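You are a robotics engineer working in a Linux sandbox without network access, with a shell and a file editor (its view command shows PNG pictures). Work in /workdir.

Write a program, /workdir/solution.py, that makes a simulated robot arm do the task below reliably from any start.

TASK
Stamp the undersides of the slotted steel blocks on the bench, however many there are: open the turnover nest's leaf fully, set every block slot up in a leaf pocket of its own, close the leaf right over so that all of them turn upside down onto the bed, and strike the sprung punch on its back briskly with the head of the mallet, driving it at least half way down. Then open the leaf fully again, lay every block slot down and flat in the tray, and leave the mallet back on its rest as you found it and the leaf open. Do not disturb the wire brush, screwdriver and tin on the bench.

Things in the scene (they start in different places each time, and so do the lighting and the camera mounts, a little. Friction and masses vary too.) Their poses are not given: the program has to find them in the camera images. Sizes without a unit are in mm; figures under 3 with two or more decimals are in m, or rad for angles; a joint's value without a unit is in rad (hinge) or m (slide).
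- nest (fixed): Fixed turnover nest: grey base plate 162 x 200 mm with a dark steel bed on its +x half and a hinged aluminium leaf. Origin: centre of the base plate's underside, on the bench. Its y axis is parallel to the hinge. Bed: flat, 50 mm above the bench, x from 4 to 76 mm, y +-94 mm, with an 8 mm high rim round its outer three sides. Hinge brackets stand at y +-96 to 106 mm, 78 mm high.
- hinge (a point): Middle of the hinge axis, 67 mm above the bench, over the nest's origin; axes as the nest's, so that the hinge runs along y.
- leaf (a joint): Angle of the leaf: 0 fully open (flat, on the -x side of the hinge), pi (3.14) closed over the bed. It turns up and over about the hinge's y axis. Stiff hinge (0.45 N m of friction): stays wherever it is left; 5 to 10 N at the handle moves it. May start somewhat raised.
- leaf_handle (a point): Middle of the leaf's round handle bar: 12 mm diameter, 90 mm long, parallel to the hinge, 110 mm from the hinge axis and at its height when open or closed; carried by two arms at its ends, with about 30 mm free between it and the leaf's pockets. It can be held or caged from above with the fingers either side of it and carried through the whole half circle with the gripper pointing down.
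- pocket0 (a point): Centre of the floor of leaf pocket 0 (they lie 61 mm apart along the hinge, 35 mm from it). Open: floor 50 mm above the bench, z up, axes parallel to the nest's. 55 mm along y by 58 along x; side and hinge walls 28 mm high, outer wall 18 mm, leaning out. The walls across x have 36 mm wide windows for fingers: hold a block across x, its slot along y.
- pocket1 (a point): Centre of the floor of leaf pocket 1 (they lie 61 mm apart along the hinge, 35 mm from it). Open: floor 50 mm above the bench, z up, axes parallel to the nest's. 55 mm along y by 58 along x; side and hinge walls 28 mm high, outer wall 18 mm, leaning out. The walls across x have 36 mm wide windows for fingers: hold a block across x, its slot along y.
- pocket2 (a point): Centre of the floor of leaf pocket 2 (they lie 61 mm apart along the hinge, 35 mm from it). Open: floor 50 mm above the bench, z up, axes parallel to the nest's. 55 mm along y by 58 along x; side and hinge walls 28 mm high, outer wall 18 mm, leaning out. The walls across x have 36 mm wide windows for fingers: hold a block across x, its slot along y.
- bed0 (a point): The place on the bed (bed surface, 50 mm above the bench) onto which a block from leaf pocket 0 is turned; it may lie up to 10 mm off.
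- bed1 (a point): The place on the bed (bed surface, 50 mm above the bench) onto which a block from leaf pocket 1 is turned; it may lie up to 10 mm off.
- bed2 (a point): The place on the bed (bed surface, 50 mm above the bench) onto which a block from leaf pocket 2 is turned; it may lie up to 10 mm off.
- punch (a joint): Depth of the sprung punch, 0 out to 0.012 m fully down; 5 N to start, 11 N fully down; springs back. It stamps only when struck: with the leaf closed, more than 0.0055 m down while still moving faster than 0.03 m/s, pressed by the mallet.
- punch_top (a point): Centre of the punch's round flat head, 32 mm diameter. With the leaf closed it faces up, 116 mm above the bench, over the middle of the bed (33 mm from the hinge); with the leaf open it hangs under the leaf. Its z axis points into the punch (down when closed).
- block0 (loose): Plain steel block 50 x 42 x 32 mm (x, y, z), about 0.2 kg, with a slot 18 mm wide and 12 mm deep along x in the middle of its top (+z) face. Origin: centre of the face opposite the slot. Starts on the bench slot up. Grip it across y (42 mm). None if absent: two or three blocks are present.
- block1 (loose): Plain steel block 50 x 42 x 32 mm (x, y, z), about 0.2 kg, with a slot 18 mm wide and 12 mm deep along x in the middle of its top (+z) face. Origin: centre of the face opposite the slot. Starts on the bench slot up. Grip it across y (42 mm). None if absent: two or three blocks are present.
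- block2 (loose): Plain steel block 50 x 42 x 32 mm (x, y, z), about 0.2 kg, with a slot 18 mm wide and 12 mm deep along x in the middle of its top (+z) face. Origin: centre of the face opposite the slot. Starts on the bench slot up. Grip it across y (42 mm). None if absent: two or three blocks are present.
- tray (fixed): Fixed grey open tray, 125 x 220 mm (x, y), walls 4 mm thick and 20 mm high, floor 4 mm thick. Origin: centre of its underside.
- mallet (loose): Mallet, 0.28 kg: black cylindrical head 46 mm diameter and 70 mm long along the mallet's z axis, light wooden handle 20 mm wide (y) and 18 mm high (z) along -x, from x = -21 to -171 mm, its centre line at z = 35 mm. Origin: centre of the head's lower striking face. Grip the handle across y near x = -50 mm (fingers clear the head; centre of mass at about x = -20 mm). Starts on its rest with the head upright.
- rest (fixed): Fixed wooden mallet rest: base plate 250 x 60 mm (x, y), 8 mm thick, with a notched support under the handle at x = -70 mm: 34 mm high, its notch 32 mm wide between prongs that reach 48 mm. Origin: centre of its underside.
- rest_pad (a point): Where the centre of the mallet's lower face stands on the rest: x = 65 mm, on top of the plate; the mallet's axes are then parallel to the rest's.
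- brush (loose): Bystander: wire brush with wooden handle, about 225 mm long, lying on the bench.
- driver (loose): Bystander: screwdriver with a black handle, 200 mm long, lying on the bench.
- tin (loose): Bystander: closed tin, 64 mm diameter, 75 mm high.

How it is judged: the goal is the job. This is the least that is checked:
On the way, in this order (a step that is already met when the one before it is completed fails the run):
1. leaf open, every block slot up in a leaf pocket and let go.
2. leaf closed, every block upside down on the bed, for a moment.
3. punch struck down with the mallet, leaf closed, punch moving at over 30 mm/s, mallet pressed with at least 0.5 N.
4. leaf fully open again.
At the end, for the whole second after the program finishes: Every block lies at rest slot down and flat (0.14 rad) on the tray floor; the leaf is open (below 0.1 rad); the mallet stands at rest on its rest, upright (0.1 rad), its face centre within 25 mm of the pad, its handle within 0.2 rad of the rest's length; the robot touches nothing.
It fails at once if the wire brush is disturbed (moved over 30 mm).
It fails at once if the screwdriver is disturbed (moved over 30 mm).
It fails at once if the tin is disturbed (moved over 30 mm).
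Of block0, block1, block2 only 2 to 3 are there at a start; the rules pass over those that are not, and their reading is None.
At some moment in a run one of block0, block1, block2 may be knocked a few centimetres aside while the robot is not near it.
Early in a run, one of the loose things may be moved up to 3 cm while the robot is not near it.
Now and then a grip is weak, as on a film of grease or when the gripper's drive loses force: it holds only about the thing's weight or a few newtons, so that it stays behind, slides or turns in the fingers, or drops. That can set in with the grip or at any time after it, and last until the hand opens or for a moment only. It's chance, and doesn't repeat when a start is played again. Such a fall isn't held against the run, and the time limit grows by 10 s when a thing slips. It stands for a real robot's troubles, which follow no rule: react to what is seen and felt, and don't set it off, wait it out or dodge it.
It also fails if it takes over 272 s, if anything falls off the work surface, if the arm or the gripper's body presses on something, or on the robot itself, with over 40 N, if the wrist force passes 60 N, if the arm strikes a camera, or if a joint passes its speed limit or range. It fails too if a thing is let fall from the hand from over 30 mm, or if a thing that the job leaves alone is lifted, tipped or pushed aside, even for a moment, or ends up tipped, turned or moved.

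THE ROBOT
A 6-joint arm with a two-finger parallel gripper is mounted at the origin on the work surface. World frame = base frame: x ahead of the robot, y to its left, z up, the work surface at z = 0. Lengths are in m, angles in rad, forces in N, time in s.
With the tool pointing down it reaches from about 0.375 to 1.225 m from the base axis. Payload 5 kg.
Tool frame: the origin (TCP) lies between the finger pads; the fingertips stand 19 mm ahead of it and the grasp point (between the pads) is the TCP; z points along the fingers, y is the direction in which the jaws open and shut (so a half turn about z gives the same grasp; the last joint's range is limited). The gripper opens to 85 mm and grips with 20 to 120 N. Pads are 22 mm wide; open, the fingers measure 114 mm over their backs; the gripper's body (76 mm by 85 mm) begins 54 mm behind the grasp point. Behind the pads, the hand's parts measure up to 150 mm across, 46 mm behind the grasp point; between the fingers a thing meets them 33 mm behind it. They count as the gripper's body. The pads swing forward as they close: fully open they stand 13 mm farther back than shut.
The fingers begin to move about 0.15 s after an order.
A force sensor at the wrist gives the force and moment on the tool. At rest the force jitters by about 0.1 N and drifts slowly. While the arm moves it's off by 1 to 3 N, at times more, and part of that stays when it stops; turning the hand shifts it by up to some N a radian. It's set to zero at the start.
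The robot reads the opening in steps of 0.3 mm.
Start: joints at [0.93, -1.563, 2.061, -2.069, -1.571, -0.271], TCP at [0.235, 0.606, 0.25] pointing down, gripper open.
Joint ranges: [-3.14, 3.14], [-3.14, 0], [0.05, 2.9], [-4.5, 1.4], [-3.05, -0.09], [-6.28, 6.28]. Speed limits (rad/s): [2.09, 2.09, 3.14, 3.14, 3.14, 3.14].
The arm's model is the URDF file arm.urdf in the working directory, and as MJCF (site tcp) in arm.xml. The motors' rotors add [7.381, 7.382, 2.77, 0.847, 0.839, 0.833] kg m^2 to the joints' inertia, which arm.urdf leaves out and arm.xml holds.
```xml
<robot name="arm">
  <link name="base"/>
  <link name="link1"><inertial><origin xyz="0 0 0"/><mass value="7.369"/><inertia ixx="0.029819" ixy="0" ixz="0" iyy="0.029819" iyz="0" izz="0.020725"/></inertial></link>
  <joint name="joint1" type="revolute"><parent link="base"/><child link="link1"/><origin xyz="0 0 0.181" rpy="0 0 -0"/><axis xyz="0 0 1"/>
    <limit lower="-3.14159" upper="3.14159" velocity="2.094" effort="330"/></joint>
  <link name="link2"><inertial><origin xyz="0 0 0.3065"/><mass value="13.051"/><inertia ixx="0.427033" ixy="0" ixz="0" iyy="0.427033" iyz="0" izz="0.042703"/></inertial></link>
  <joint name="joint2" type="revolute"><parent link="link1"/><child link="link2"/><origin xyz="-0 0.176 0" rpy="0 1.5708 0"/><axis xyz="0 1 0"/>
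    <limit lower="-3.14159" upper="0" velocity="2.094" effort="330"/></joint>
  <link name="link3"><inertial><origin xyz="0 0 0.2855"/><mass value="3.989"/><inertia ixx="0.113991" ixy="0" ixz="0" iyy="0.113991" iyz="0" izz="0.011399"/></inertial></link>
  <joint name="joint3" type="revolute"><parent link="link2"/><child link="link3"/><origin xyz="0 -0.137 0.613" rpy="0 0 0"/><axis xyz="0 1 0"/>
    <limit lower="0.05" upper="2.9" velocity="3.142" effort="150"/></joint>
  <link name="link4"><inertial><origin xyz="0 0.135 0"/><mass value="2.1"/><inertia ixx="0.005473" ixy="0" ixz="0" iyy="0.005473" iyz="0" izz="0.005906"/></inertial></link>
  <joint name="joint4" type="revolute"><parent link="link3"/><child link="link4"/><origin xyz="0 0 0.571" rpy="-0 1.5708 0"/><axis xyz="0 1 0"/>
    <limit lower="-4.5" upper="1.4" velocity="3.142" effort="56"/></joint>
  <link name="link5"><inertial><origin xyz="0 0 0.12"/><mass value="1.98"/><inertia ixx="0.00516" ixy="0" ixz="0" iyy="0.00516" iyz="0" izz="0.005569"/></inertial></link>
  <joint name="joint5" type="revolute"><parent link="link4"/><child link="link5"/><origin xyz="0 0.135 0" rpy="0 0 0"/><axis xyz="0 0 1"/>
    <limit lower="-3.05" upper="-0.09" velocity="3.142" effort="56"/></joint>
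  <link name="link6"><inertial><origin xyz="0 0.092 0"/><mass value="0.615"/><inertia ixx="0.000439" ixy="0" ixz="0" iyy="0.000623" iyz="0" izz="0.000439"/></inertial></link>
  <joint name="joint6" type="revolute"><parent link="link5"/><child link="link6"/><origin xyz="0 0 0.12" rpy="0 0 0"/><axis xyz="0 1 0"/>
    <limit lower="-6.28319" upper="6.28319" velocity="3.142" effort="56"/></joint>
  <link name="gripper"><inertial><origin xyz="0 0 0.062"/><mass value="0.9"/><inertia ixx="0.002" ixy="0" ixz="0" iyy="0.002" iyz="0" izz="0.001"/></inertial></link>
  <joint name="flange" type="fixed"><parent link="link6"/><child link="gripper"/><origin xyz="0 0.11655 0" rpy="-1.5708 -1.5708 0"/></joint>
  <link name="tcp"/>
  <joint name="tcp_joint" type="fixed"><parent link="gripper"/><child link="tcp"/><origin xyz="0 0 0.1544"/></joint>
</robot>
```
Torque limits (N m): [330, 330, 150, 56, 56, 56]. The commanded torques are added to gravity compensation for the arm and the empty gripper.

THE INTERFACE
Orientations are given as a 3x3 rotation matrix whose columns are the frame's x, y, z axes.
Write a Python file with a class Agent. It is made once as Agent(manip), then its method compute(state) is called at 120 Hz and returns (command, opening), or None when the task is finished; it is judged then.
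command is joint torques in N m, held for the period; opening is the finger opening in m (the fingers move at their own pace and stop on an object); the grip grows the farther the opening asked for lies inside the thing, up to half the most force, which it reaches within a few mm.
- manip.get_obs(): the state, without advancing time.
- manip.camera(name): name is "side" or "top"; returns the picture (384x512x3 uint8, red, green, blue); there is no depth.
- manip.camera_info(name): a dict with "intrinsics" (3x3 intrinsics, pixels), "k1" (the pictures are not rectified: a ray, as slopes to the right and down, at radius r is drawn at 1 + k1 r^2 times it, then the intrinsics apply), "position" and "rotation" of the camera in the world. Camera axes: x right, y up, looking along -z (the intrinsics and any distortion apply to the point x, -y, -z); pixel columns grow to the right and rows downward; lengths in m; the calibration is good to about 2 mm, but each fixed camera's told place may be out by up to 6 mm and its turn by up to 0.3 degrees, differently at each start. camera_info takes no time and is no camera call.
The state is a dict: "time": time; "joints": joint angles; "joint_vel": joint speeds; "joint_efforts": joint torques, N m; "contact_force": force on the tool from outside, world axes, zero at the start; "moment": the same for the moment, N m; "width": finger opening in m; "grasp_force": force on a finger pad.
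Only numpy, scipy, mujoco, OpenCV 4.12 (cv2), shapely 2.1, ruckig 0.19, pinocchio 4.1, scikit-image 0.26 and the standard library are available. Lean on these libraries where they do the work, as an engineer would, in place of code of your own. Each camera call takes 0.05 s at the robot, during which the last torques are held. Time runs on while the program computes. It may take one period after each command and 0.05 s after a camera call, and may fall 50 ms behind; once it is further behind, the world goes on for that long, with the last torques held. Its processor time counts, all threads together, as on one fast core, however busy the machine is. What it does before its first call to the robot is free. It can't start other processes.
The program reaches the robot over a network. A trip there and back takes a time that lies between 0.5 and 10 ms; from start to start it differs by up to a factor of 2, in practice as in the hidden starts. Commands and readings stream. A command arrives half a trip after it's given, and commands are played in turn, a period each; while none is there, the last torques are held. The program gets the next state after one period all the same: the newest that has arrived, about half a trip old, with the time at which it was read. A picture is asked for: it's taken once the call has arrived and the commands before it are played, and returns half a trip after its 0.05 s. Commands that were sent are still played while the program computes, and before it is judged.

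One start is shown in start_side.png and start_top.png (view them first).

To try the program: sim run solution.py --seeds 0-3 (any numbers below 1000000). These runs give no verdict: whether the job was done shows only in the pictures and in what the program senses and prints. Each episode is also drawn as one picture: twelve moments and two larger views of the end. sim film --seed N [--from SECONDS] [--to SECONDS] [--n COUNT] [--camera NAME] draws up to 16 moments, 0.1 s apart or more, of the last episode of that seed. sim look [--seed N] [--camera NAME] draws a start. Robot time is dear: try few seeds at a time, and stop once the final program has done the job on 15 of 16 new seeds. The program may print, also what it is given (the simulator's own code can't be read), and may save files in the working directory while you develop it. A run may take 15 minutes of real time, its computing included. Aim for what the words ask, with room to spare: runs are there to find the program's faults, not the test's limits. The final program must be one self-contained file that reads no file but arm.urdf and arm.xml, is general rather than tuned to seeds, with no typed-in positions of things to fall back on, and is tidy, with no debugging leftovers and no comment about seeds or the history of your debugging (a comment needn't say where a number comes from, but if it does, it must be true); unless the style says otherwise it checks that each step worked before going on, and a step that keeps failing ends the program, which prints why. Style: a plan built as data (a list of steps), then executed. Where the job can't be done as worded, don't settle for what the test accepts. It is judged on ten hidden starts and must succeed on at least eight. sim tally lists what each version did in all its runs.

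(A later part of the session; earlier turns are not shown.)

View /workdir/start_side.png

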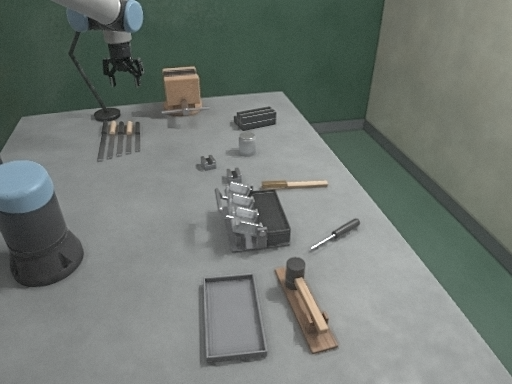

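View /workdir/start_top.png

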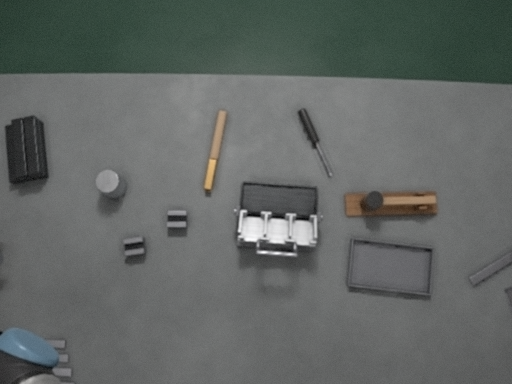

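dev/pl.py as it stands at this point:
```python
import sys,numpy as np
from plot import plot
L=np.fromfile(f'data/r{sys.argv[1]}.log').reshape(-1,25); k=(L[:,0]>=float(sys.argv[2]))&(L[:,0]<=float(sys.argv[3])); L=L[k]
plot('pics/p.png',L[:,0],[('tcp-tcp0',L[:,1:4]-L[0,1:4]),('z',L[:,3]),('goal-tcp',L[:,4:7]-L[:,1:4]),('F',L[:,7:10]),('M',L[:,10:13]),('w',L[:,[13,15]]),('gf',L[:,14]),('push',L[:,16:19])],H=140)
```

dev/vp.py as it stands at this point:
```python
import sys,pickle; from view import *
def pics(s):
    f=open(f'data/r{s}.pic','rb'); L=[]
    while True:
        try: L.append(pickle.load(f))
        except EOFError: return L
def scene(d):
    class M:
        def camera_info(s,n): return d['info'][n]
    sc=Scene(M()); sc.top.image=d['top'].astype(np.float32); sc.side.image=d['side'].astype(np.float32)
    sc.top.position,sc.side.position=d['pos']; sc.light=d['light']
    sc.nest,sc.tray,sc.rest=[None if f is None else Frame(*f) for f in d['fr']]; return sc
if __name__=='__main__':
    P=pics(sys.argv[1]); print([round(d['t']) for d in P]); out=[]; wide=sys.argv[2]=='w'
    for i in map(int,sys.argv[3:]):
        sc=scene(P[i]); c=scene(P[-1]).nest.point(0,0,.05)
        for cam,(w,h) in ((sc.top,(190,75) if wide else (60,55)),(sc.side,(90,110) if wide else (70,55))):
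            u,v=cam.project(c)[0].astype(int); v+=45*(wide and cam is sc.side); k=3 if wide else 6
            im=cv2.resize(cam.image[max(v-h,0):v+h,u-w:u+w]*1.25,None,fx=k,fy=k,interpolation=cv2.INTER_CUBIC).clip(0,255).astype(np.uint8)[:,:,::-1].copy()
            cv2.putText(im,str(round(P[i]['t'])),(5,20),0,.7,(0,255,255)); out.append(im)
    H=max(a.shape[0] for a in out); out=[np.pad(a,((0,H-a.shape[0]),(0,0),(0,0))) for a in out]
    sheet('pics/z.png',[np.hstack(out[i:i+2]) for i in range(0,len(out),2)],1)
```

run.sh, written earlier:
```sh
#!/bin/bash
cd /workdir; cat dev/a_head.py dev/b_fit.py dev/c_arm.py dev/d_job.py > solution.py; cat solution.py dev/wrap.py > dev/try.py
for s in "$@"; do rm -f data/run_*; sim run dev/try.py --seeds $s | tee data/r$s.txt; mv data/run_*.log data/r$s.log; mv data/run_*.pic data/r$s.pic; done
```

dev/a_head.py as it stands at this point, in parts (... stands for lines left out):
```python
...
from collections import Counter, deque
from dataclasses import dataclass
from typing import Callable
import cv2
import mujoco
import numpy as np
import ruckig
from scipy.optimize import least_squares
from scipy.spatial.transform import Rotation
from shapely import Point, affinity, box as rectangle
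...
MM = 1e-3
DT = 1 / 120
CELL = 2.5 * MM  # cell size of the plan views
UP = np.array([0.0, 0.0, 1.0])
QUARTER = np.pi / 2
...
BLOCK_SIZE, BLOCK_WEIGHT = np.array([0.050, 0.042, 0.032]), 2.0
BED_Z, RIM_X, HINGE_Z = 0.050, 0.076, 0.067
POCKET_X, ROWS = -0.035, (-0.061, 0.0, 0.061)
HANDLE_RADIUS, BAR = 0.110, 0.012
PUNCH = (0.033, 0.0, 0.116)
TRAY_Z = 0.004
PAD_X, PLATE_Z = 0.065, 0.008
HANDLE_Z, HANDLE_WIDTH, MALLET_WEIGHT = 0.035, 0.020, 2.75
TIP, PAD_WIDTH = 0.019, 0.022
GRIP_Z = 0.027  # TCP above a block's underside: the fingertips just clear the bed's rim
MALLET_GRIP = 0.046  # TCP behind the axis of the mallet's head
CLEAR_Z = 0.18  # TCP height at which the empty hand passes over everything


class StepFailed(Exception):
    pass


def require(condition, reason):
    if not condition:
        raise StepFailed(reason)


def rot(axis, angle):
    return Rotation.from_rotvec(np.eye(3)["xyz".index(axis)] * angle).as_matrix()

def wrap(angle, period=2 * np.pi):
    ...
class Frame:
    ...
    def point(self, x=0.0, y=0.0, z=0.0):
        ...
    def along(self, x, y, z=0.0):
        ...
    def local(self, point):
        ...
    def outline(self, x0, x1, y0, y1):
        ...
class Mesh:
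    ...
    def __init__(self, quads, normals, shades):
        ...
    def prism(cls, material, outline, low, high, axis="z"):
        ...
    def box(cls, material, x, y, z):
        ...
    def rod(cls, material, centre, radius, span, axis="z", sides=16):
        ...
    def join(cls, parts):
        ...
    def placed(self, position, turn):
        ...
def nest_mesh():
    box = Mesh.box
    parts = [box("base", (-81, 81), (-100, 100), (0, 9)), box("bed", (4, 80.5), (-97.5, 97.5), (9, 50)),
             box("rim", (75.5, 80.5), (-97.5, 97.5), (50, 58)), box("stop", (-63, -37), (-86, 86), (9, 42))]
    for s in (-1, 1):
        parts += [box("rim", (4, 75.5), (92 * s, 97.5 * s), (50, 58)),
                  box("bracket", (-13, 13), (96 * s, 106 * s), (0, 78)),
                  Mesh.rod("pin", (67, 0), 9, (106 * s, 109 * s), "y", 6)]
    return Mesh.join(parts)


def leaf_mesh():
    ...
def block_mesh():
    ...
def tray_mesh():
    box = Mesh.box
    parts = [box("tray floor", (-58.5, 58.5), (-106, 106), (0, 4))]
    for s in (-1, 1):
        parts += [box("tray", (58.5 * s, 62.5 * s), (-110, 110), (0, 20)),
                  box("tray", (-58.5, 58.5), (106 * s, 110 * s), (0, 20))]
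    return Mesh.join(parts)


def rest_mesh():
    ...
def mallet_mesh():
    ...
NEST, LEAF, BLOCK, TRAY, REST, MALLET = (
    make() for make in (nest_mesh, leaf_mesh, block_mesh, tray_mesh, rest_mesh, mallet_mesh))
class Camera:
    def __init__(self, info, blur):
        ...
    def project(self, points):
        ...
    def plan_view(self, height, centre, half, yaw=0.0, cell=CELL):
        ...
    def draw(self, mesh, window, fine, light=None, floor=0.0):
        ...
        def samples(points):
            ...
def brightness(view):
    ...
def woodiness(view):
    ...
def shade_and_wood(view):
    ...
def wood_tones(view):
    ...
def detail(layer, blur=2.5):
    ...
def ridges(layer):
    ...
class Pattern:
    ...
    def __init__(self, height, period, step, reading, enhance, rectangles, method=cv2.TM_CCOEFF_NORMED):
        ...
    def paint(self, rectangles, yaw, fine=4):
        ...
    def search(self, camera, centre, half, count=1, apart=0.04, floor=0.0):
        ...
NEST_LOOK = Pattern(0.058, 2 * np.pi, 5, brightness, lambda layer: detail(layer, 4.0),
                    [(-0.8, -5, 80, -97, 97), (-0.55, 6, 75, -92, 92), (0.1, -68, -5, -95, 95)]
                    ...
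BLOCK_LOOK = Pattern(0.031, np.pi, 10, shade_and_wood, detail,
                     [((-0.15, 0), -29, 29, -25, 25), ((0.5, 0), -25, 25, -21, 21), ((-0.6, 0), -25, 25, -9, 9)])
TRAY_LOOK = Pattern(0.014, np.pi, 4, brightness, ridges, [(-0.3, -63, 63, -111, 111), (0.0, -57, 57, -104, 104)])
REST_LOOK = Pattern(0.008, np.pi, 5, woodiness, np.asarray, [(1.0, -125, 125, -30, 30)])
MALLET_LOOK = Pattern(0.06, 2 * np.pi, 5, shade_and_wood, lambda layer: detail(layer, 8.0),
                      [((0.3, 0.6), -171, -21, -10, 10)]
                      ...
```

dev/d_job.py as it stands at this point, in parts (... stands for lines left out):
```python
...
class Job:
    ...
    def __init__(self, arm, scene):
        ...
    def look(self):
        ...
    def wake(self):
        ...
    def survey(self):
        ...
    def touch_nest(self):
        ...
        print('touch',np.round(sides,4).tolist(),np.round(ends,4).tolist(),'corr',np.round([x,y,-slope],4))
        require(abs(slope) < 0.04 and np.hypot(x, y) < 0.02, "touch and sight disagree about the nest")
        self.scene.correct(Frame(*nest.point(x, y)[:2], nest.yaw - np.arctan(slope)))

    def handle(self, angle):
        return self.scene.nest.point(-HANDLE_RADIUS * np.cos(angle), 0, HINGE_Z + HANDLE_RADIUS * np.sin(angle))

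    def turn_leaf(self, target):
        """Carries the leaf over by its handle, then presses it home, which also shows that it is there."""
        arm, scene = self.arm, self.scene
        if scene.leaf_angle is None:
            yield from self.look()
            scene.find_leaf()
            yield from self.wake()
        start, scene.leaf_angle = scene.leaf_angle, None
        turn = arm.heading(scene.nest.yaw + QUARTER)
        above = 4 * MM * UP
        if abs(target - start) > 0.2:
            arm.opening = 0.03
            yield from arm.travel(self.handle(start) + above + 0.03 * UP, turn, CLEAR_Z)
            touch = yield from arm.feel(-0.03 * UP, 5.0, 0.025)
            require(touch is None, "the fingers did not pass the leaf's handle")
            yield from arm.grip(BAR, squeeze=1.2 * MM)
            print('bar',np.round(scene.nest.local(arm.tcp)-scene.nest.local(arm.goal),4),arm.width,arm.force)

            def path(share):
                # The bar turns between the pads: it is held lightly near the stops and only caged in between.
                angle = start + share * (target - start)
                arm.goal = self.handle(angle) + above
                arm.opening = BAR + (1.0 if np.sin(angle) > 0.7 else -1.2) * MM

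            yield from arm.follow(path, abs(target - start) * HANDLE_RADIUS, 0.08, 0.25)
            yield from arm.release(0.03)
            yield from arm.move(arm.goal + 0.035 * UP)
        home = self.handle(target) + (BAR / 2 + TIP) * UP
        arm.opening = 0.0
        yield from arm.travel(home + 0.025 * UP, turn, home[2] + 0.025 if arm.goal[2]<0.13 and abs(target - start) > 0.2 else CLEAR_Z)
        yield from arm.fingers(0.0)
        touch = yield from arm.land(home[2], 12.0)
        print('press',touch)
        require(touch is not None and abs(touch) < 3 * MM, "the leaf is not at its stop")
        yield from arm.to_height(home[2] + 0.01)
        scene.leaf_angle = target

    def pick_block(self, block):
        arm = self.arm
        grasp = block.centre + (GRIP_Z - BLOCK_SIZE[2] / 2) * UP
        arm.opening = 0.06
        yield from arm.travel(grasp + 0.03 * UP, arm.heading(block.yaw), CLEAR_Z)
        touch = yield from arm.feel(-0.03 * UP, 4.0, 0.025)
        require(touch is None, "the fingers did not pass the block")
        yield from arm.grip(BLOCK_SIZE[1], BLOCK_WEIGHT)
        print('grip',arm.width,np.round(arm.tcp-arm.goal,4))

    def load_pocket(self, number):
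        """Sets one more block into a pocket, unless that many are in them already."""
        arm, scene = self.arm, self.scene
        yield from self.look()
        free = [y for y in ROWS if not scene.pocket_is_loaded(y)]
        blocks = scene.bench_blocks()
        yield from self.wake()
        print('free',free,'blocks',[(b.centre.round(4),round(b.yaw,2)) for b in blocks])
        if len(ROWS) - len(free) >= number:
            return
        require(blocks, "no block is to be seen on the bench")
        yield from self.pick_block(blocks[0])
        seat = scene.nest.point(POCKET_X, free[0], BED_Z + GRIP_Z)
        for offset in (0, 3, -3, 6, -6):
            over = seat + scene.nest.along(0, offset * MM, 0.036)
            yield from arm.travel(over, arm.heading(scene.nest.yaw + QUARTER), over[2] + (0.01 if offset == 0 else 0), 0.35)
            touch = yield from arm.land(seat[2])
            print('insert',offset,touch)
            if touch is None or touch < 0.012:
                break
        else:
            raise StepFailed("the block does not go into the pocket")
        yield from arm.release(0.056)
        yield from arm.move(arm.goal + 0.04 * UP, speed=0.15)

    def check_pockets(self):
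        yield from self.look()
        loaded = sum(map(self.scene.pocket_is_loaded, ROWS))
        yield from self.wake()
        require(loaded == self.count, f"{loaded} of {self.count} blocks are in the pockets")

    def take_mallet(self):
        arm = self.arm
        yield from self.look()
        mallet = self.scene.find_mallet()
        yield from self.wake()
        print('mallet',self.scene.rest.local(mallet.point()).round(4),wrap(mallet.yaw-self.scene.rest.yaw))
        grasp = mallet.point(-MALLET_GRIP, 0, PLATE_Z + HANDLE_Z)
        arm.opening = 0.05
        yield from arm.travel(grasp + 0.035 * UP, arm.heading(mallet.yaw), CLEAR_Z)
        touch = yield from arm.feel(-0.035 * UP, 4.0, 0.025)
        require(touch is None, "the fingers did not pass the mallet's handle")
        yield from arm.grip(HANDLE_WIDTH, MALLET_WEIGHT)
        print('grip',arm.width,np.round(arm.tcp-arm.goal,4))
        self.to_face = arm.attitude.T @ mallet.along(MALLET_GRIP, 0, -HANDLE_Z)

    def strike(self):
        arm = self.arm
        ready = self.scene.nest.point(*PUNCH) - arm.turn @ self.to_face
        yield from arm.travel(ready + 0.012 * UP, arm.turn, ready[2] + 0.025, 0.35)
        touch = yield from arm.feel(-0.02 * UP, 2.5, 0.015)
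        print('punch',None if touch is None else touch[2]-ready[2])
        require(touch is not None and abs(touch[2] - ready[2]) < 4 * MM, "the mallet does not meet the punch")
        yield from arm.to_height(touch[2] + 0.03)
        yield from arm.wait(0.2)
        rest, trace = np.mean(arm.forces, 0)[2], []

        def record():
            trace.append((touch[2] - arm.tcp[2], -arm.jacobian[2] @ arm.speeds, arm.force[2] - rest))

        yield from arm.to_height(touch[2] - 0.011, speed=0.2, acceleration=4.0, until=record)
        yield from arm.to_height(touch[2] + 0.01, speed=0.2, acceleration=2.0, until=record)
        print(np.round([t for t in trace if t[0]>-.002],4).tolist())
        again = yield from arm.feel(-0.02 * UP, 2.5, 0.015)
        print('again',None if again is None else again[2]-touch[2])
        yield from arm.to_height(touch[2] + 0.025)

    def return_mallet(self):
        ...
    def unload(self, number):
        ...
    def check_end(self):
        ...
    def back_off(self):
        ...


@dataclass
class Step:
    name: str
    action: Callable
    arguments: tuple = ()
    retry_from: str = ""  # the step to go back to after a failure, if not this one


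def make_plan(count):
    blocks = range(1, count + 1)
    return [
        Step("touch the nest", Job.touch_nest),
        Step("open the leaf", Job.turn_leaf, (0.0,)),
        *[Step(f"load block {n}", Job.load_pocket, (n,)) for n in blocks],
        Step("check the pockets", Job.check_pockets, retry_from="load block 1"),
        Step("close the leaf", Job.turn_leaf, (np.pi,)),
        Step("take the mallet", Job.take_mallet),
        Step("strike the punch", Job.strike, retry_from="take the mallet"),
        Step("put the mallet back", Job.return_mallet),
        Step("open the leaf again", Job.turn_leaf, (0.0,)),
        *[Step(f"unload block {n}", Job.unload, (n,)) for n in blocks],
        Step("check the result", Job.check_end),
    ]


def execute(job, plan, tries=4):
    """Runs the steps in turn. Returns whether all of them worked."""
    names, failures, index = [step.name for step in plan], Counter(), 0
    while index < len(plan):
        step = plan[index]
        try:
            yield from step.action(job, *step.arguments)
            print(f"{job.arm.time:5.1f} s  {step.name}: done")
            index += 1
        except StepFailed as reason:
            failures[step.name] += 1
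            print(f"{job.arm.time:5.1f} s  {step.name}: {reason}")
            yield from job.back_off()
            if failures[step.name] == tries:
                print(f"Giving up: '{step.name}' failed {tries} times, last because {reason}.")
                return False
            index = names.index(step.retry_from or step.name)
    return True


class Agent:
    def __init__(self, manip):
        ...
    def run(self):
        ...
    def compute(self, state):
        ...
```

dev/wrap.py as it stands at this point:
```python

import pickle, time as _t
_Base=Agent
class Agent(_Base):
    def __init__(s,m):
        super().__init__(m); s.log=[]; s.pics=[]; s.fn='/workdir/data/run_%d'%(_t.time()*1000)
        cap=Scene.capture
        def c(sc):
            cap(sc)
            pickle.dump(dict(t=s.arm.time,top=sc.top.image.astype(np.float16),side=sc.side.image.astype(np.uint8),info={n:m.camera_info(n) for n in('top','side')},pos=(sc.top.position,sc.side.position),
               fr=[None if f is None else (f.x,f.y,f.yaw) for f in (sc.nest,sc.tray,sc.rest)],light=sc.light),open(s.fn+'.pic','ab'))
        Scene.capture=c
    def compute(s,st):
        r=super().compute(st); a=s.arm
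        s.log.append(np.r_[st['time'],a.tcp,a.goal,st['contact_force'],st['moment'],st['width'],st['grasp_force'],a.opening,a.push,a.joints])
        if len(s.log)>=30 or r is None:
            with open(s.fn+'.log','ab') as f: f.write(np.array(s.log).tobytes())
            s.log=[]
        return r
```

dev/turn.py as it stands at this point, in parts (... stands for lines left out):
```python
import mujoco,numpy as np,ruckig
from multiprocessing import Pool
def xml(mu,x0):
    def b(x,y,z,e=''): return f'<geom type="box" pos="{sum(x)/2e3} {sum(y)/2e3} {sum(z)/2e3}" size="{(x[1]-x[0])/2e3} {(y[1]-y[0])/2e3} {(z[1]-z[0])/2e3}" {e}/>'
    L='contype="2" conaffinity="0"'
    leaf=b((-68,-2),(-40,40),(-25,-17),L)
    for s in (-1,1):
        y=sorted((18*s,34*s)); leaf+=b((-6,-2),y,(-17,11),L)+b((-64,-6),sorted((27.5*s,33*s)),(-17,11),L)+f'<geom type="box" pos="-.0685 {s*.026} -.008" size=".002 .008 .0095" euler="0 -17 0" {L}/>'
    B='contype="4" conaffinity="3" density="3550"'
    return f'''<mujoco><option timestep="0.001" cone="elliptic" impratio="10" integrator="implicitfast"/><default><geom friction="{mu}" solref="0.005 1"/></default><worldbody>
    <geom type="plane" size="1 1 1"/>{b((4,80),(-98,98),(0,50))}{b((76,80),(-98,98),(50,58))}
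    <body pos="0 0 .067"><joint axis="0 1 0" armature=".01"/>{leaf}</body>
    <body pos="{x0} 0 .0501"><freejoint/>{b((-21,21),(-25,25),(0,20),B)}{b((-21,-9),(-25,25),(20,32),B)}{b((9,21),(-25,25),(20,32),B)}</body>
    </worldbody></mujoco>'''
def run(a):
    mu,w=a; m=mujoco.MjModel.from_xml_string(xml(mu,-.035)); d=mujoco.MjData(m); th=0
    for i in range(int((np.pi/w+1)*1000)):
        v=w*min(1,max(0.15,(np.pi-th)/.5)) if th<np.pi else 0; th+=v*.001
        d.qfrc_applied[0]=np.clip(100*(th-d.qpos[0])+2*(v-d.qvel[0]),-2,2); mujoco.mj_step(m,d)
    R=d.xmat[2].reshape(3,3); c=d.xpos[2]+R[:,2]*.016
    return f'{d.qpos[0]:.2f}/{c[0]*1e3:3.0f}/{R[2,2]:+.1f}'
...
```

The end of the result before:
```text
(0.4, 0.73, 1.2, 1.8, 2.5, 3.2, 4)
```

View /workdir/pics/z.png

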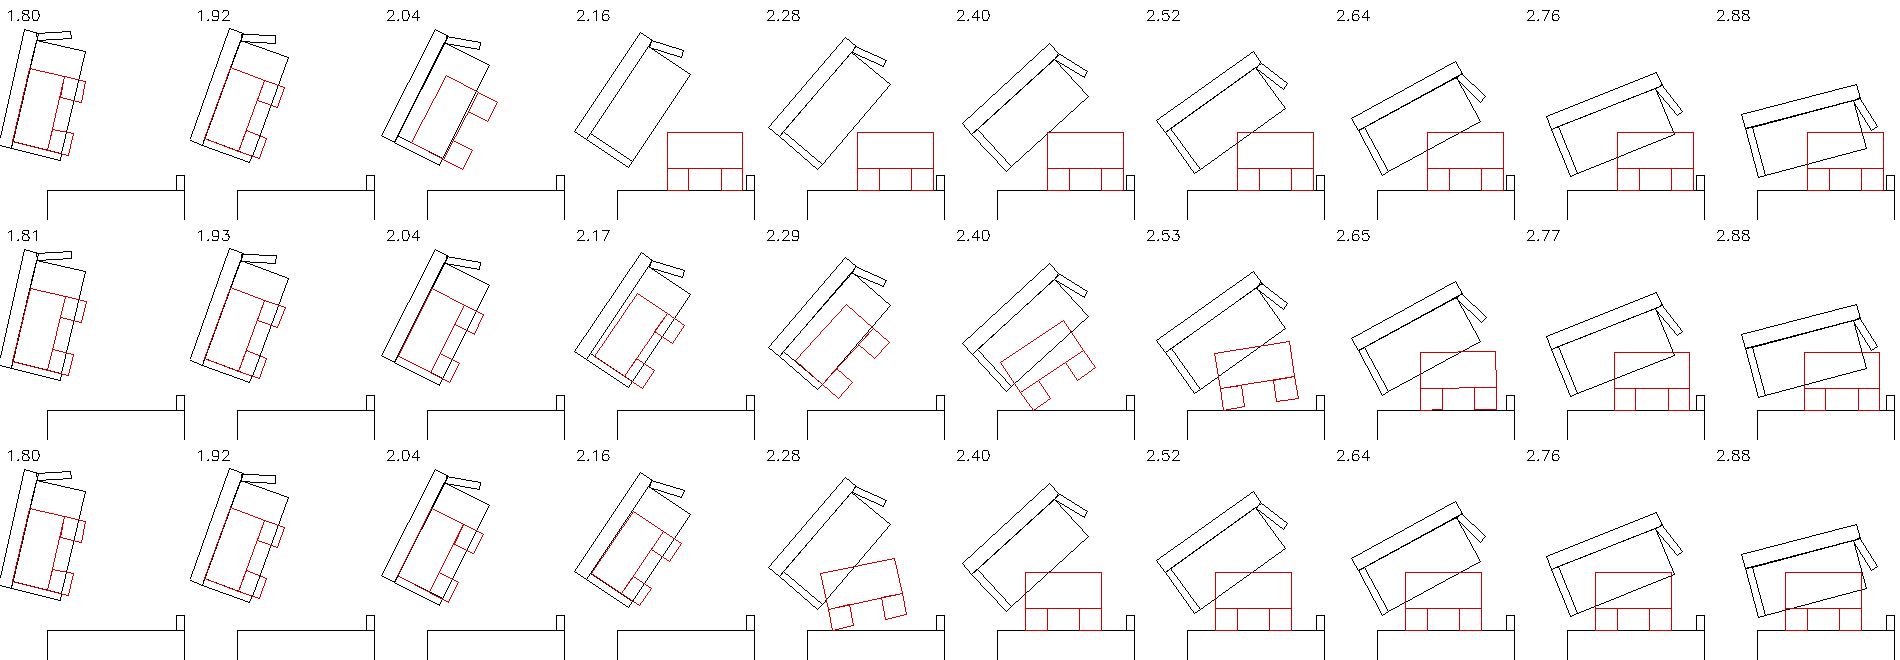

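```bash
cd /workdir; python - <<'E'
s=open('dev/a_head.py').read()
s=s.replace('''def require(condition, reason):
    if not condition:
        raise StepFailed(reason)''','''class Jammed(StepFailed):
    """Something lies in the way of the leaf."""


def require(condition, reason, failure=StepFailed):
    if not condition:
        raise failure(reason)''')
s=s.replace('''box("stop", (-63, -37), (-86, 86), (9, 42))]''',''']''').replace(", ]\n    for s in (-1, 1):\n        parts += [box(\"rim\"","]\n    for s in (-1, 1):\n        parts += [box(\"rim\"")
s=s.replace('''(0, 78)),
''','''(0, 78)),
                  box("stop", (-60, -50), (62 * s, 78 * s), (9, 42)),
''')
open('dev/a_head.py','w').write(s)
s=open('dev/d_job.py').read()
a=s.index("    def turn_leaf");b=s.index("    def load_pocket")
s=s[:a]+'''    def turn_leaf(self, target):
        """Carries the leaf over by its handle, then presses it home, which also shows that it is there."""
        arm, scene = self.arm, self.scene
        if scene.leaf_angle is None:
            yield from self.look()
            scene.find_leaf()
            yield from self.wake()
        start, scene.leaf_angle = scene.leaf_angle, None
        home = self.handle(target) + (BAR / 2 + TIP) * UP
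        height = CLEAR_Z
        if abs(target - start) > 0.25:
            yield from self.carry_leaf(start, target)
            height = 0.0
        arm.opening = 0.03 if height == 0 else 0.0
        yield from arm.travel(home + 0.034 * UP, arm.heading(scene.nest.yaw + QUARTER), height)
        yield from arm.fingers(0.0)
        gap = yield from arm.land(home[2], 15.0)
        print('press',gap)
        require(gap is not None, "the leaf's handle is not near its stop")
        require(gap < 3 * MM, f"the leaf's handle stops {gap / MM:.0f} mm short", Jammed)
        yield from arm.to_height(home[2] + 0.01)
        scene.leaf_angle = target

    def carry_leaf(self, start, target):
        arm, nest = self.arm, self.scene.nest
        arm.opening = 0.03
        yield from arm.travel(self.handle(start) + 0.028 * UP, arm.heading(nest.yaw + QUARTER), CLEAR_Z)
        touch = yield from arm.feel(-0.028 * UP, 5.0, 0.025)
        require(touch is None, "the fingers did not pass the leaf's handle")
        yield from arm.wait(0.1)
        bias = np.mean(arm.forces, 0)
        yield from arm.grip(BAR, squeeze=1.2 * MM)
        print('bar',np.round(nest.local(arm.tcp)-nest.local(arm.goal),4),arm.width)
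        rolled = 0.0

        def swing(first, last, speed, until=None):
            def path(share):
                # The bar rolls on the pads as it turns, so the hand gives way up and down to the radial force.
                # It is held lightly near the stops and only caged in between.
                nonlocal rolled
                angle = first + share * (last - first)
                outward = (arm.force - bias) @ nest.along(-np.cos(angle), 0, np.sin(angle))
                rolled = np.clip(rolled + 0.0012 * DT * outward * np.sin(angle), -2 * MM, 11 * MM)
                arm.goal = self.handle(angle) + rolled * UP
                arm.opening = BAR + (1.0 if np.sin(angle) > 0.85 else -1.2) * MM

            return arm.follow(path, abs(last - first) * HANDLE_RADIUS, speed, 0.25, until)

        sense = np.sign(target - start)
        slow = target - sense * min(0.45 if sense > 0 else 0.15, abs(target - start))
        yield from swing(start, slow, 0.08)
        print('rolled',rolled)
        yield from swing(slow, target - sense * 0.04, 0.025, lambda: arm.force[2] - bias[2] > 14)
        yield from arm.release(0.03)
        yield from arm.to_height(arm.goal[2] + 0.03)

    def centre_blocks(self):
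        """Slides the blocks on the bed to where the leaf can close over them."""
        arm, nest = self.arm, self.scene.nest
        yield from self.look()
        blocks = self.scene.bed_blocks()
        yield from self.wake()
        print('bed',[(nest.local(b.centre).round(4),round(wrap(b.yaw-nest.yaw-QUARTER),3)) for b in blocks.values()])
        require(len(blocks) == self.count, f"{len(blocks)} of {self.count} blocks are on the bed")
        for row, block in blocks.items():
            x, y, _ = nest.local(block.centre)
            if x > 0.040 or abs(y - row) > 2.5 * MM or abs(wrap(block.yaw - nest.yaw - QUARTER, np.pi)) > 0.08:
                yield from self.pick_block(block, 0.125)
                yield from arm.move(nest.point(0.035, row, arm.goal[2] + MM), arm.heading(nest.yaw + QUARTER), 0.05)
                yield from arm.release(0.056)
                yield from arm.to_height(0.125)

    def pick_block(self, block, height=CLEAR_Z):
        arm = self.arm
        grasp = block.centre + (GRIP_Z - BLOCK_SIZE[2] / 2) * UP
        arm.opening = 0.06
        yield from arm.travel(grasp + 0.028 * UP, arm.heading(block.yaw), height)
        touch = yield from arm.feel(-0.028 * UP, 4.0, 0.025)
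        require(touch is None, "the fingers did not pass the block")
        yield from arm.grip(BLOCK_SIZE[1], BLOCK_WEIGHT)

'''+s[b:]
s=s.replace("free[0]","free[-1]").replace("        print('grip',arm.width,np.round(arm.tcp-arm.goal,4))\n","")
s=s.replace("print('free',free,'blocks',[(b.centre.round(4),round(b.yaw,2)) for b in blocks])","print('free',free,'blocks',len(blocks))")
s=s.replace('''        print(np.round([t for t in trace if t[0]>-.002],4).tolist())''','''        print(np.round([t for t in trace if t[0]>-.002][:24:2],4).tolist())''')
s=s.replace('''if not this one
''','''if not this one
    if_jammed: tuple = ()  # steps that clear a jam before the next try
''').replace('''(np.pi,)),
''','''(np.pi,), if_jammed=(
            Step("reopen the leaf", Job.turn_leaf, (0.0,)),
            Step("centre the blocks on the bed", Job.centre_blocks))),
''').replace('''            index = names.index''','''            if isinstance(reason, Jammed) and not (yield from execute(job, step.if_jammed)):
                return False
            index = names.index''')
open('dev/d_job.py','w').write(s)
s=open('dev/wrap.py').read()
s=s.replace("        s.log.append(","""        g=st['grasp_force']; weak=a.held is not None and a.held>.015 and g<35
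        if weak!=getattr(s,'wk',False): s.wk=weak; print(f'   [grip {"weak" if weak else "ok/over"} t={a.time:.2f} g={g:.1f} w={a.width:.4f} z={a.tcp[2]:.3f}]')
        s.log.append(""")
open('dev/wrap.py','w').write(s)
E
dev/run.sh 0 1; python dev/pl.py 1 50 110
```

View /workdir/pics/p.png

```text
seed 0: ran (88.87 s, 3.57 s of it while the program computed)
  peaks (forces smoothed over 0.04 s; joint_speed as a share of its limit): {'wrist_N': 21.13, 'joint_speed': 0.73}
  printed:
      3.0 s  survey the bench: done
    bed z 0.06892942289797988
    touch [[0.045, 0.0859, 0.0719], [0.0449, -0.0893, 0.0719]] [[0.0624, 0.0659, 0.0719], [0.0628, -0.0659, 0.0718]] corr [-0.0024 -0.0019  0.0033]
     13.9 s  touch the nest: done
    bar [ 0.0007 -0.      0.0002] 0.011115
    rolled 0.000492136192346663
    press -0.00032052238722554693
     24.4 s  open the leaf: done
    free [-0.061, 0.0, 0.061] blocks 2
    insert 0 -0.00018525615944918472
     36.8 s  load block 1: done
    free [-0.061, 0.0] blocks 1
    insert 0 -6.932094541041434e-05
     49.3 s  load block 2: done
     52.0 s  check the pockets: done
    bar [-0.0002  0.      0.    ] 0.011115
    rolled 0.010615941952143715
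    press 0.02488045456121421
     64.2 s  close the leaf: the leaf's handle stops 25 mm short
    bar [-0.0023  0.     -0.0006] 0.011115
    rolled 7.787242658452857e-05
    press -0.0003232059123584041
     81.8 s  reopen the leaf: done
    bed []
     84.4 s  centre the blocks on the bed: 0 of 2 blocks are on the bed
    bed []
     85.3 s  centre the blocks on the bed: 0 of 2 blocks are on the bed
    bed []
     86.3 s  centre the blocks on the bed: 0 of 2 blocks are on the bed
    bed []
     87.2 s  centre the blocks on the bed: 0 of 2 blocks are on the bed
    Giving up: 'centre the blocks on the bed' failed 4 times, last because 0 of 2 blocks are on the bed.
seed 0 drawn, picture: /workdir/pics/film_31_0.png
1 run
seed 1: stopped at 69.71 s: the program stopped with an error, or used up its computing time (69.71 s, 3.62 s of it while the program computed)
  peaks (forces smoothed over 0.04 s; joint_speed as a share of its limit): {'wrist_N': 21.8, 'joint_speed': 0.86}
  printed:
    Traceback (most recent call last):
      File "/workdir/dev/try.py", line 1025, in compute
        r=super().compute(st); a=s.arm
      File "/workdir/dev/try.py", line 1008, in compute
        next(self.program)
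        ~~~~^^^^^^^^^^^^^^
      File "/workdir/dev/try.py", line 999, in run
        if (yield from execute(job, make_plan(job.count))):
            ^^^^^^^^^^^^^^^^^^^^^^^^^^^^^^^^^^^^^^^^^^^^^
      File "/workdir/dev/try.py", line 974, in execute
        yield from step.action(job, *step.arguments)
      File "/workdir/dev/try.py", line 760, in turn_leaf
        yield from self.carry_leaf(start, target)
      File "/workdir/dev/try.py", line 803, in carry_leaf
        yield from arm.to_height(arm.goal[2] + 0.03)
      File "/workdir/dev/try.py", line 632, in to_height
        return (yield from self.move(np.r_[self.goal[:2], height], **options))
                ^^^^^^^^^^^^^^^^^^^^^^^^^^^^^^^^^^^^^^^^^^^^^^^^^^^^^^^^^^^^^
      File "/workdir/dev/try.py", line 629, in move
        return (yield from self.follow(path, max(distance, 0.3 * np.linalg.norm(spin)), speed, acceleration, until))
                ^^^^^^^^^^^^^^^^^^^^^^^^^^^^^^^^^^^^^^^^^^^^^^^^^^^^^^^^^^^^^^^^^^^^^^^^^^^^^^^^^^^^^^^^^^^^^^^^^^^
      File "/workdir/dev/try.py", line 598, in follow
        running = planner.update(now, then) == ruckig.Result.Working
                  ~~~~~~~~~~~~~~^^^^^^^^^^^
    ruckig.RuckigError: 
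    [ruckig] error in step 1, dof: 0 input: 
    inp.current_position = [0]
    inp.current_velocity = [0]
    inp.current_acceleration = [0]
    inp.target_position = [0.03000000000000001]
    inp.target_velocity = [0]
    inp.target_acceleration = [0]
    inp.max_velocity = [0.5]
    inp.max_acceleration = [1.5]
    inp.max_jerk = [15]
    inp.max_position = [inf]
    inp.min_position = [-inf]
    
      3.2 s  survey the bench: done
    bed z 0.06894842287487044
    touch [[0.0449, 0.0774, 0.0719], [0.045, -0.0978, 0.0719]] [[0.0701, 0.066, 0.0719], [0.0701, -0.066, 0.0719]] corr [ 0.0051 -0.0102 -0.0004]
     14.8 s  touch the nest: done
    press -0.00029683175583047894
     20.0 s  open the leaf: done
    free [-0.061, 0.0, 0.061] blocks 3
       [grip weak t=27.61 g=34.6 w=0.0413 z=0.032]
    insert 0 0.0002573630602075577
       [grip ok/over t=31.62 g=27.3 w=0.0416 z=0.077]
     32.5 s  load block 1: done
    free [-0.061, 0.0] blocks 2
    insert 0 2.334737832619671e-05
     44.8 s  load block 2: done
    free [-0.061] blocks 1
       [grip weak t=54.98 g=33.3 w=0.0413 z=0.100]
       [grip ok/over t=55.09 g=64.3 w=0.0405 z=0.097]
    insert 0 0.004739752141717055
     56.6 s  load block 3: done
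     59.3 s  check the pockets: done
    bar [-0.0002 -0.      0.0001] 0.011115
    rolled 0.010636831852097843
seed 1 drawn, picture: /workdir/pics/film_32_1.png
1 run
```

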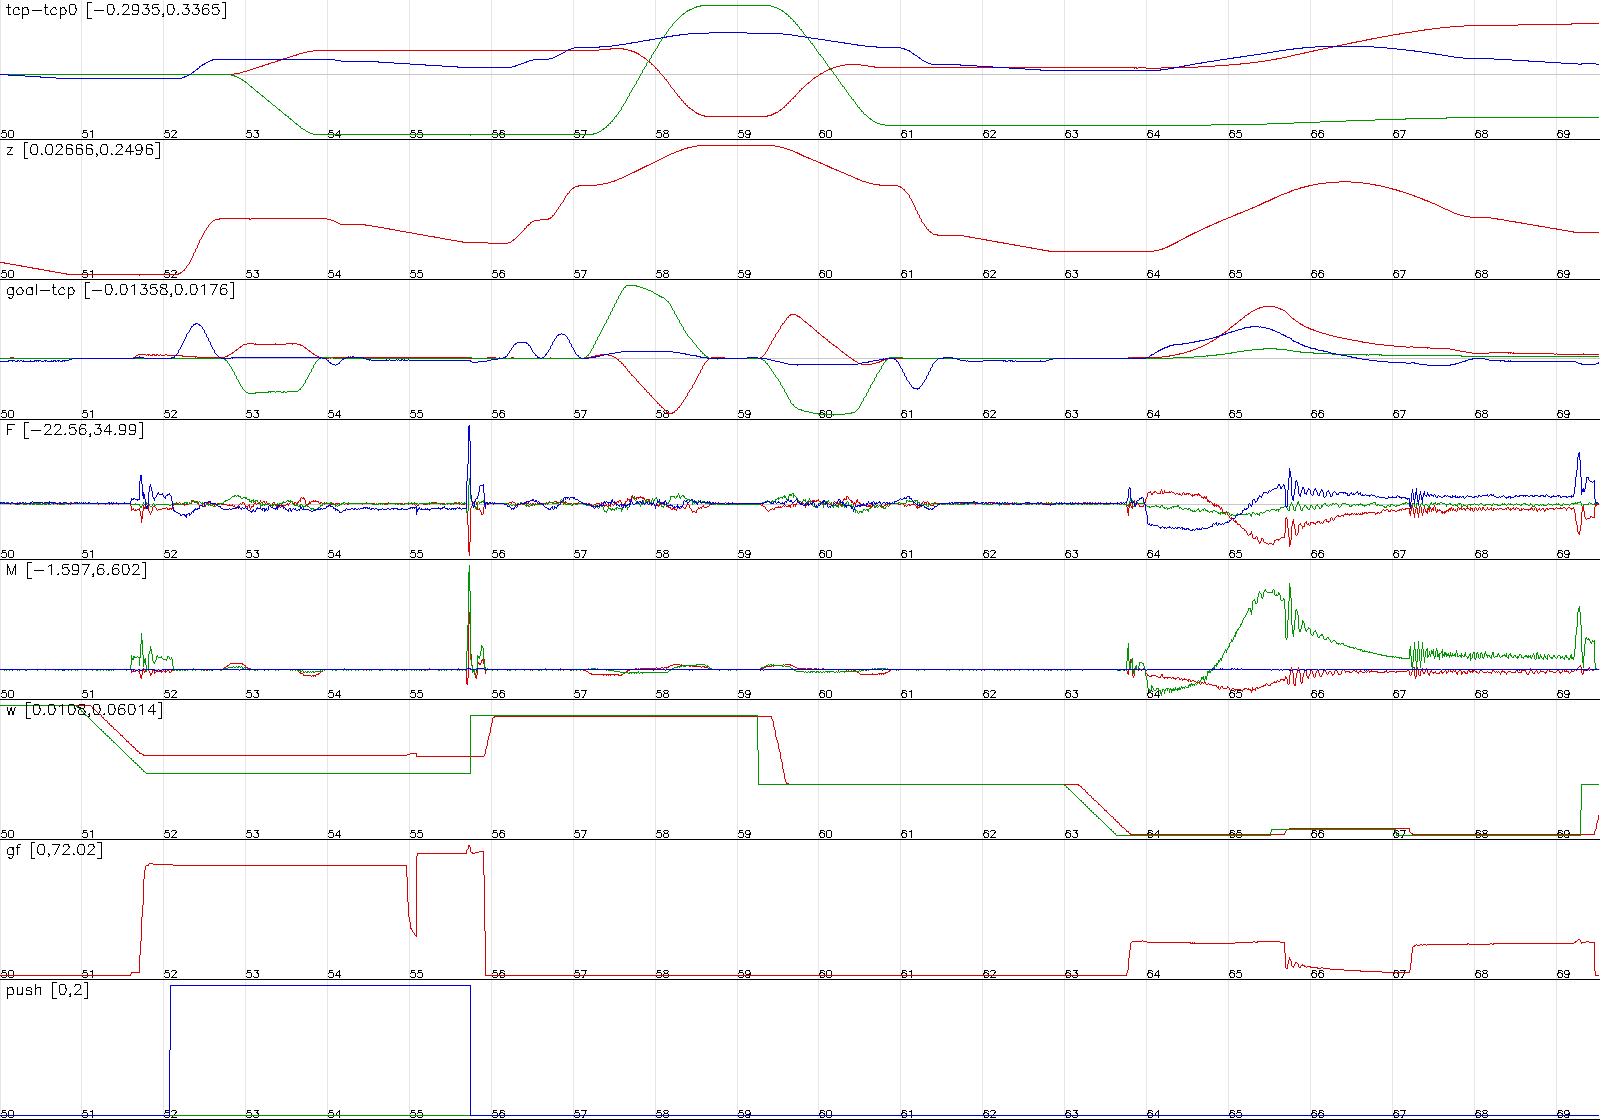

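```bash
cd /workdir; python dev/vp.py 0 n 3 4 5
```

View /workdir/pics/z.png

```text
[0, 27, 39, 52, 67, 84, 85, 86, 87]
```

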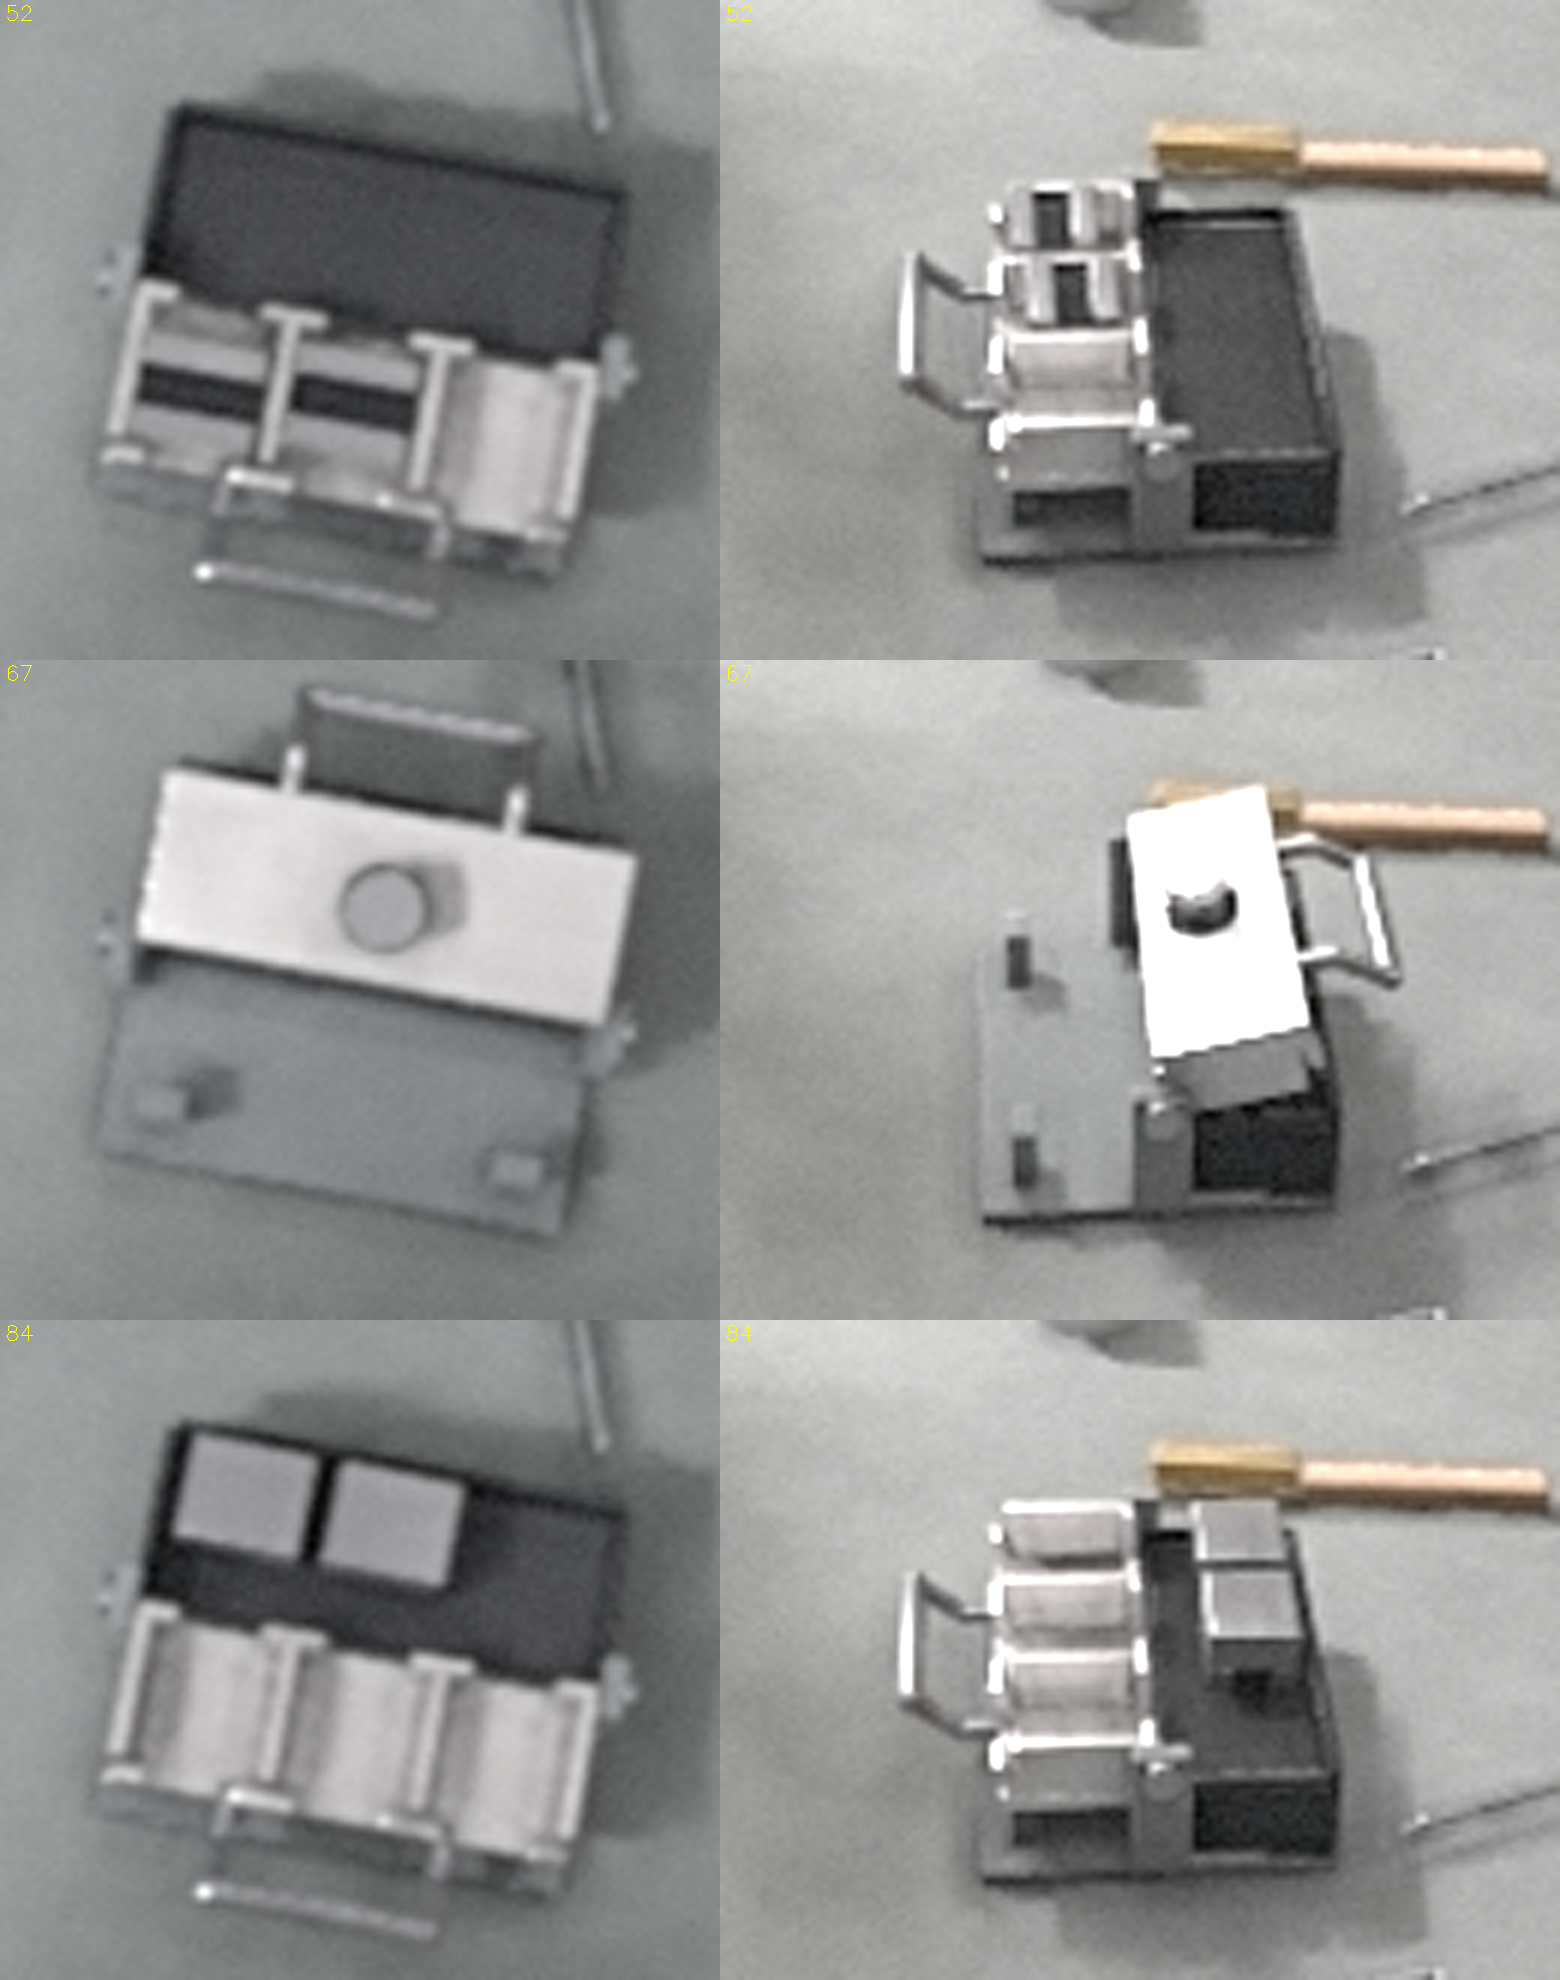

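```bash
cd /workdir; cat > dev/turn3.py <<'E'
from turn import xml
import mujoco,numpy as np
from multiprocessing import Pool
def run(a):
    mu,w,soft=a; x=xml(mu,-.035)
    if soft: x=x.replace('impratio="10"','impratio="3"').replace('0.005 1','0.01 1')
    m=mujoco.MjModel.from_xml_string(x); d=mujoco.MjData(m); th=0;v=0;T=0
    while T<.5:
        tgt=(w if th>1.75 else 1) if w<1 else w
        tgt=min(tgt if th<2.4 else max(tgt,1),np.sqrt(max(0,2*25*(np.pi-th))))
        v+=np.clip(tgt-v,-.04,.025); th+=v*.001; T+=.001*(th>=np.pi-.001)
        d.qfrc_applied[0]=np.clip(100*(th-d.qpos[0])+2*(v-d.qvel[0]),-2,2); mujoco.mj_step(m,d)
    R=d.xmat[2].reshape(3,3); c=d.xpos[2]+R[:,2]*.016
    return f'{d.qpos[0]:.2f}/{c[0]*1e3:3.0f}'
ws=(.03,.07,.15,.3,.7,2,3,4,5,6,7)
print(ws)
with Pool(4) as p:
 for soft in (0,1):
  for mu in (.25,.3,.35,.4,.45,.5,.6): print(mu,*p.map(run,[(mu,w,soft) for w in ws]),sep='   ')
E
python dev/turn3.py; python - <<'E'
import sys; sys.path.insert(0,'dev')
from vp import *
sc=scene(pics(0)[5])
for y in ROWS[1:]:
    b,e=sc.fit_block([*sc.nest.point(.05,y)[:2],sc.nest.yaw+QUARTER],BED_Z,BLOCK.placed(0, rot("x", np.pi))); print('  ',sc.nest.local(b.centre),e)
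E
```

```text
(0.4, 0.73, 1.2, 1.8, 2.5, 3.2, 4)
(0.03, 0.07, 0.15, 0.3, 0.7, 2, 3, 4, 5, 6, 7)
0.25   2.90/ 55   2.90/ 55   2.90/ 55   2.90/ 55   2.90/ 55   2.90/ 55   2.90/ 55   2.90/ 55   2.90/ 55   2.90/ 53   2.90/ 53
0.3   2.90/ 55   2.90/ 53   2.90/ 52   2.90/ 54   2.90/ 55   2.90/ 55   2.90/ 55   2.90/ 54   2.90/ 53   2.90/ 51   2.90/ 51
0.35   2.90/ 51   2.90/ 51   2.90/ 50   2.90/ 50   2.90/ 53   2.90/ 54   2.90/ 53   2.90/ 51   2.90/ 50   2.90/ 49   2.90/ 49
0.4   2.90/ 49   2.90/ 48   2.90/ 48   2.90/ 48   2.90/ 50   2.90/ 51   2.90/ 50   2.90/ 49   3.14/ 43   3.14/ 43   3.14/ 42
0.45   3.14/ 43   3.14/ 43   3.14/ 43   3.14/ 43   3.14/ 43   2.90/ 48   2.90/ 47   3.14/ 43   3.14/ 43   3.14/ 43   3.14/ 43
0.5   3.14/ 43   3.14/ 43   3.14/ 43   3.14/ 43   3.14/ 43   3.14/ 43   3.14/ 43   3.14/ 43   3.14/ 43   3.14/ 43   3.14/ 43
0.6   3.14/ 42   3.14/ 43   3.14/ 42   3.14/ 41   3.14/ 41   3.14/ 41   3.14/ 42   3.14/ 41   3.14/ 40   3.14/ 40   3.14/ 40
0.25   2.91/ 55   2.91/ 55   2.91/ 55   2.91/ 55   2.91/ 55   2.91/ 54   2.91/ 55   2.91/ 55   2.91/ 55   2.91/ 55   2.91/ 55
0.3   2.91/ 55   2.91/ 55   2.91/ 53   2.91/ 55   2.91/ 55   2.91/ 55   2.91/ 55   2.91/ 55   2.91/ 54   2.91/ 53   2.91/ 53
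0.35   2.91/ 53   2.91/ 53   2.91/ 52   2.91/ 53   2.91/ 54   2.91/ 55   2.91/ 54   2.91/ 52   2.91/ 51   2.91/ 50   2.91/ 51
0.4   2.91/ 50   2.91/ 50   2.91/ 50   2.91/ 49   2.91/ 51   2.91/ 52   2.91/ 52   2.91/ 50   2.91/ 49   2.91/ 48   2.91/ 49
0.45   2.91/ 48   2.91/ 48   2.91/ 48   3.14/ 43   2.91/ 48   2.91/ 50   2.91/ 49   2.91/ 49   3.14/ 41   3.14/ 41   3.14/ 41
0.5   3.14/ 43   3.14/ 43   3.14/ 43   3.14/ 43   3.14/ 43   3.14/ 43   3.14/ 43   3.14/ 43   3.14/ 43   3.14/ 43   3.14/ 43
0.6   3.14/ 43   3.14/ 43   3.14/ 43   3.14/ 42   3.14/ 41   3.14/ 42   3.14/ 41   3.14/ 41   3.14/ 41   3.14/ 40   3.14/ 41
   [ 0.05005833 -0.00084332  0.066     ] 0.22022605
   [0.05083391 0.06034714 0.066     ] 0.23210134
```

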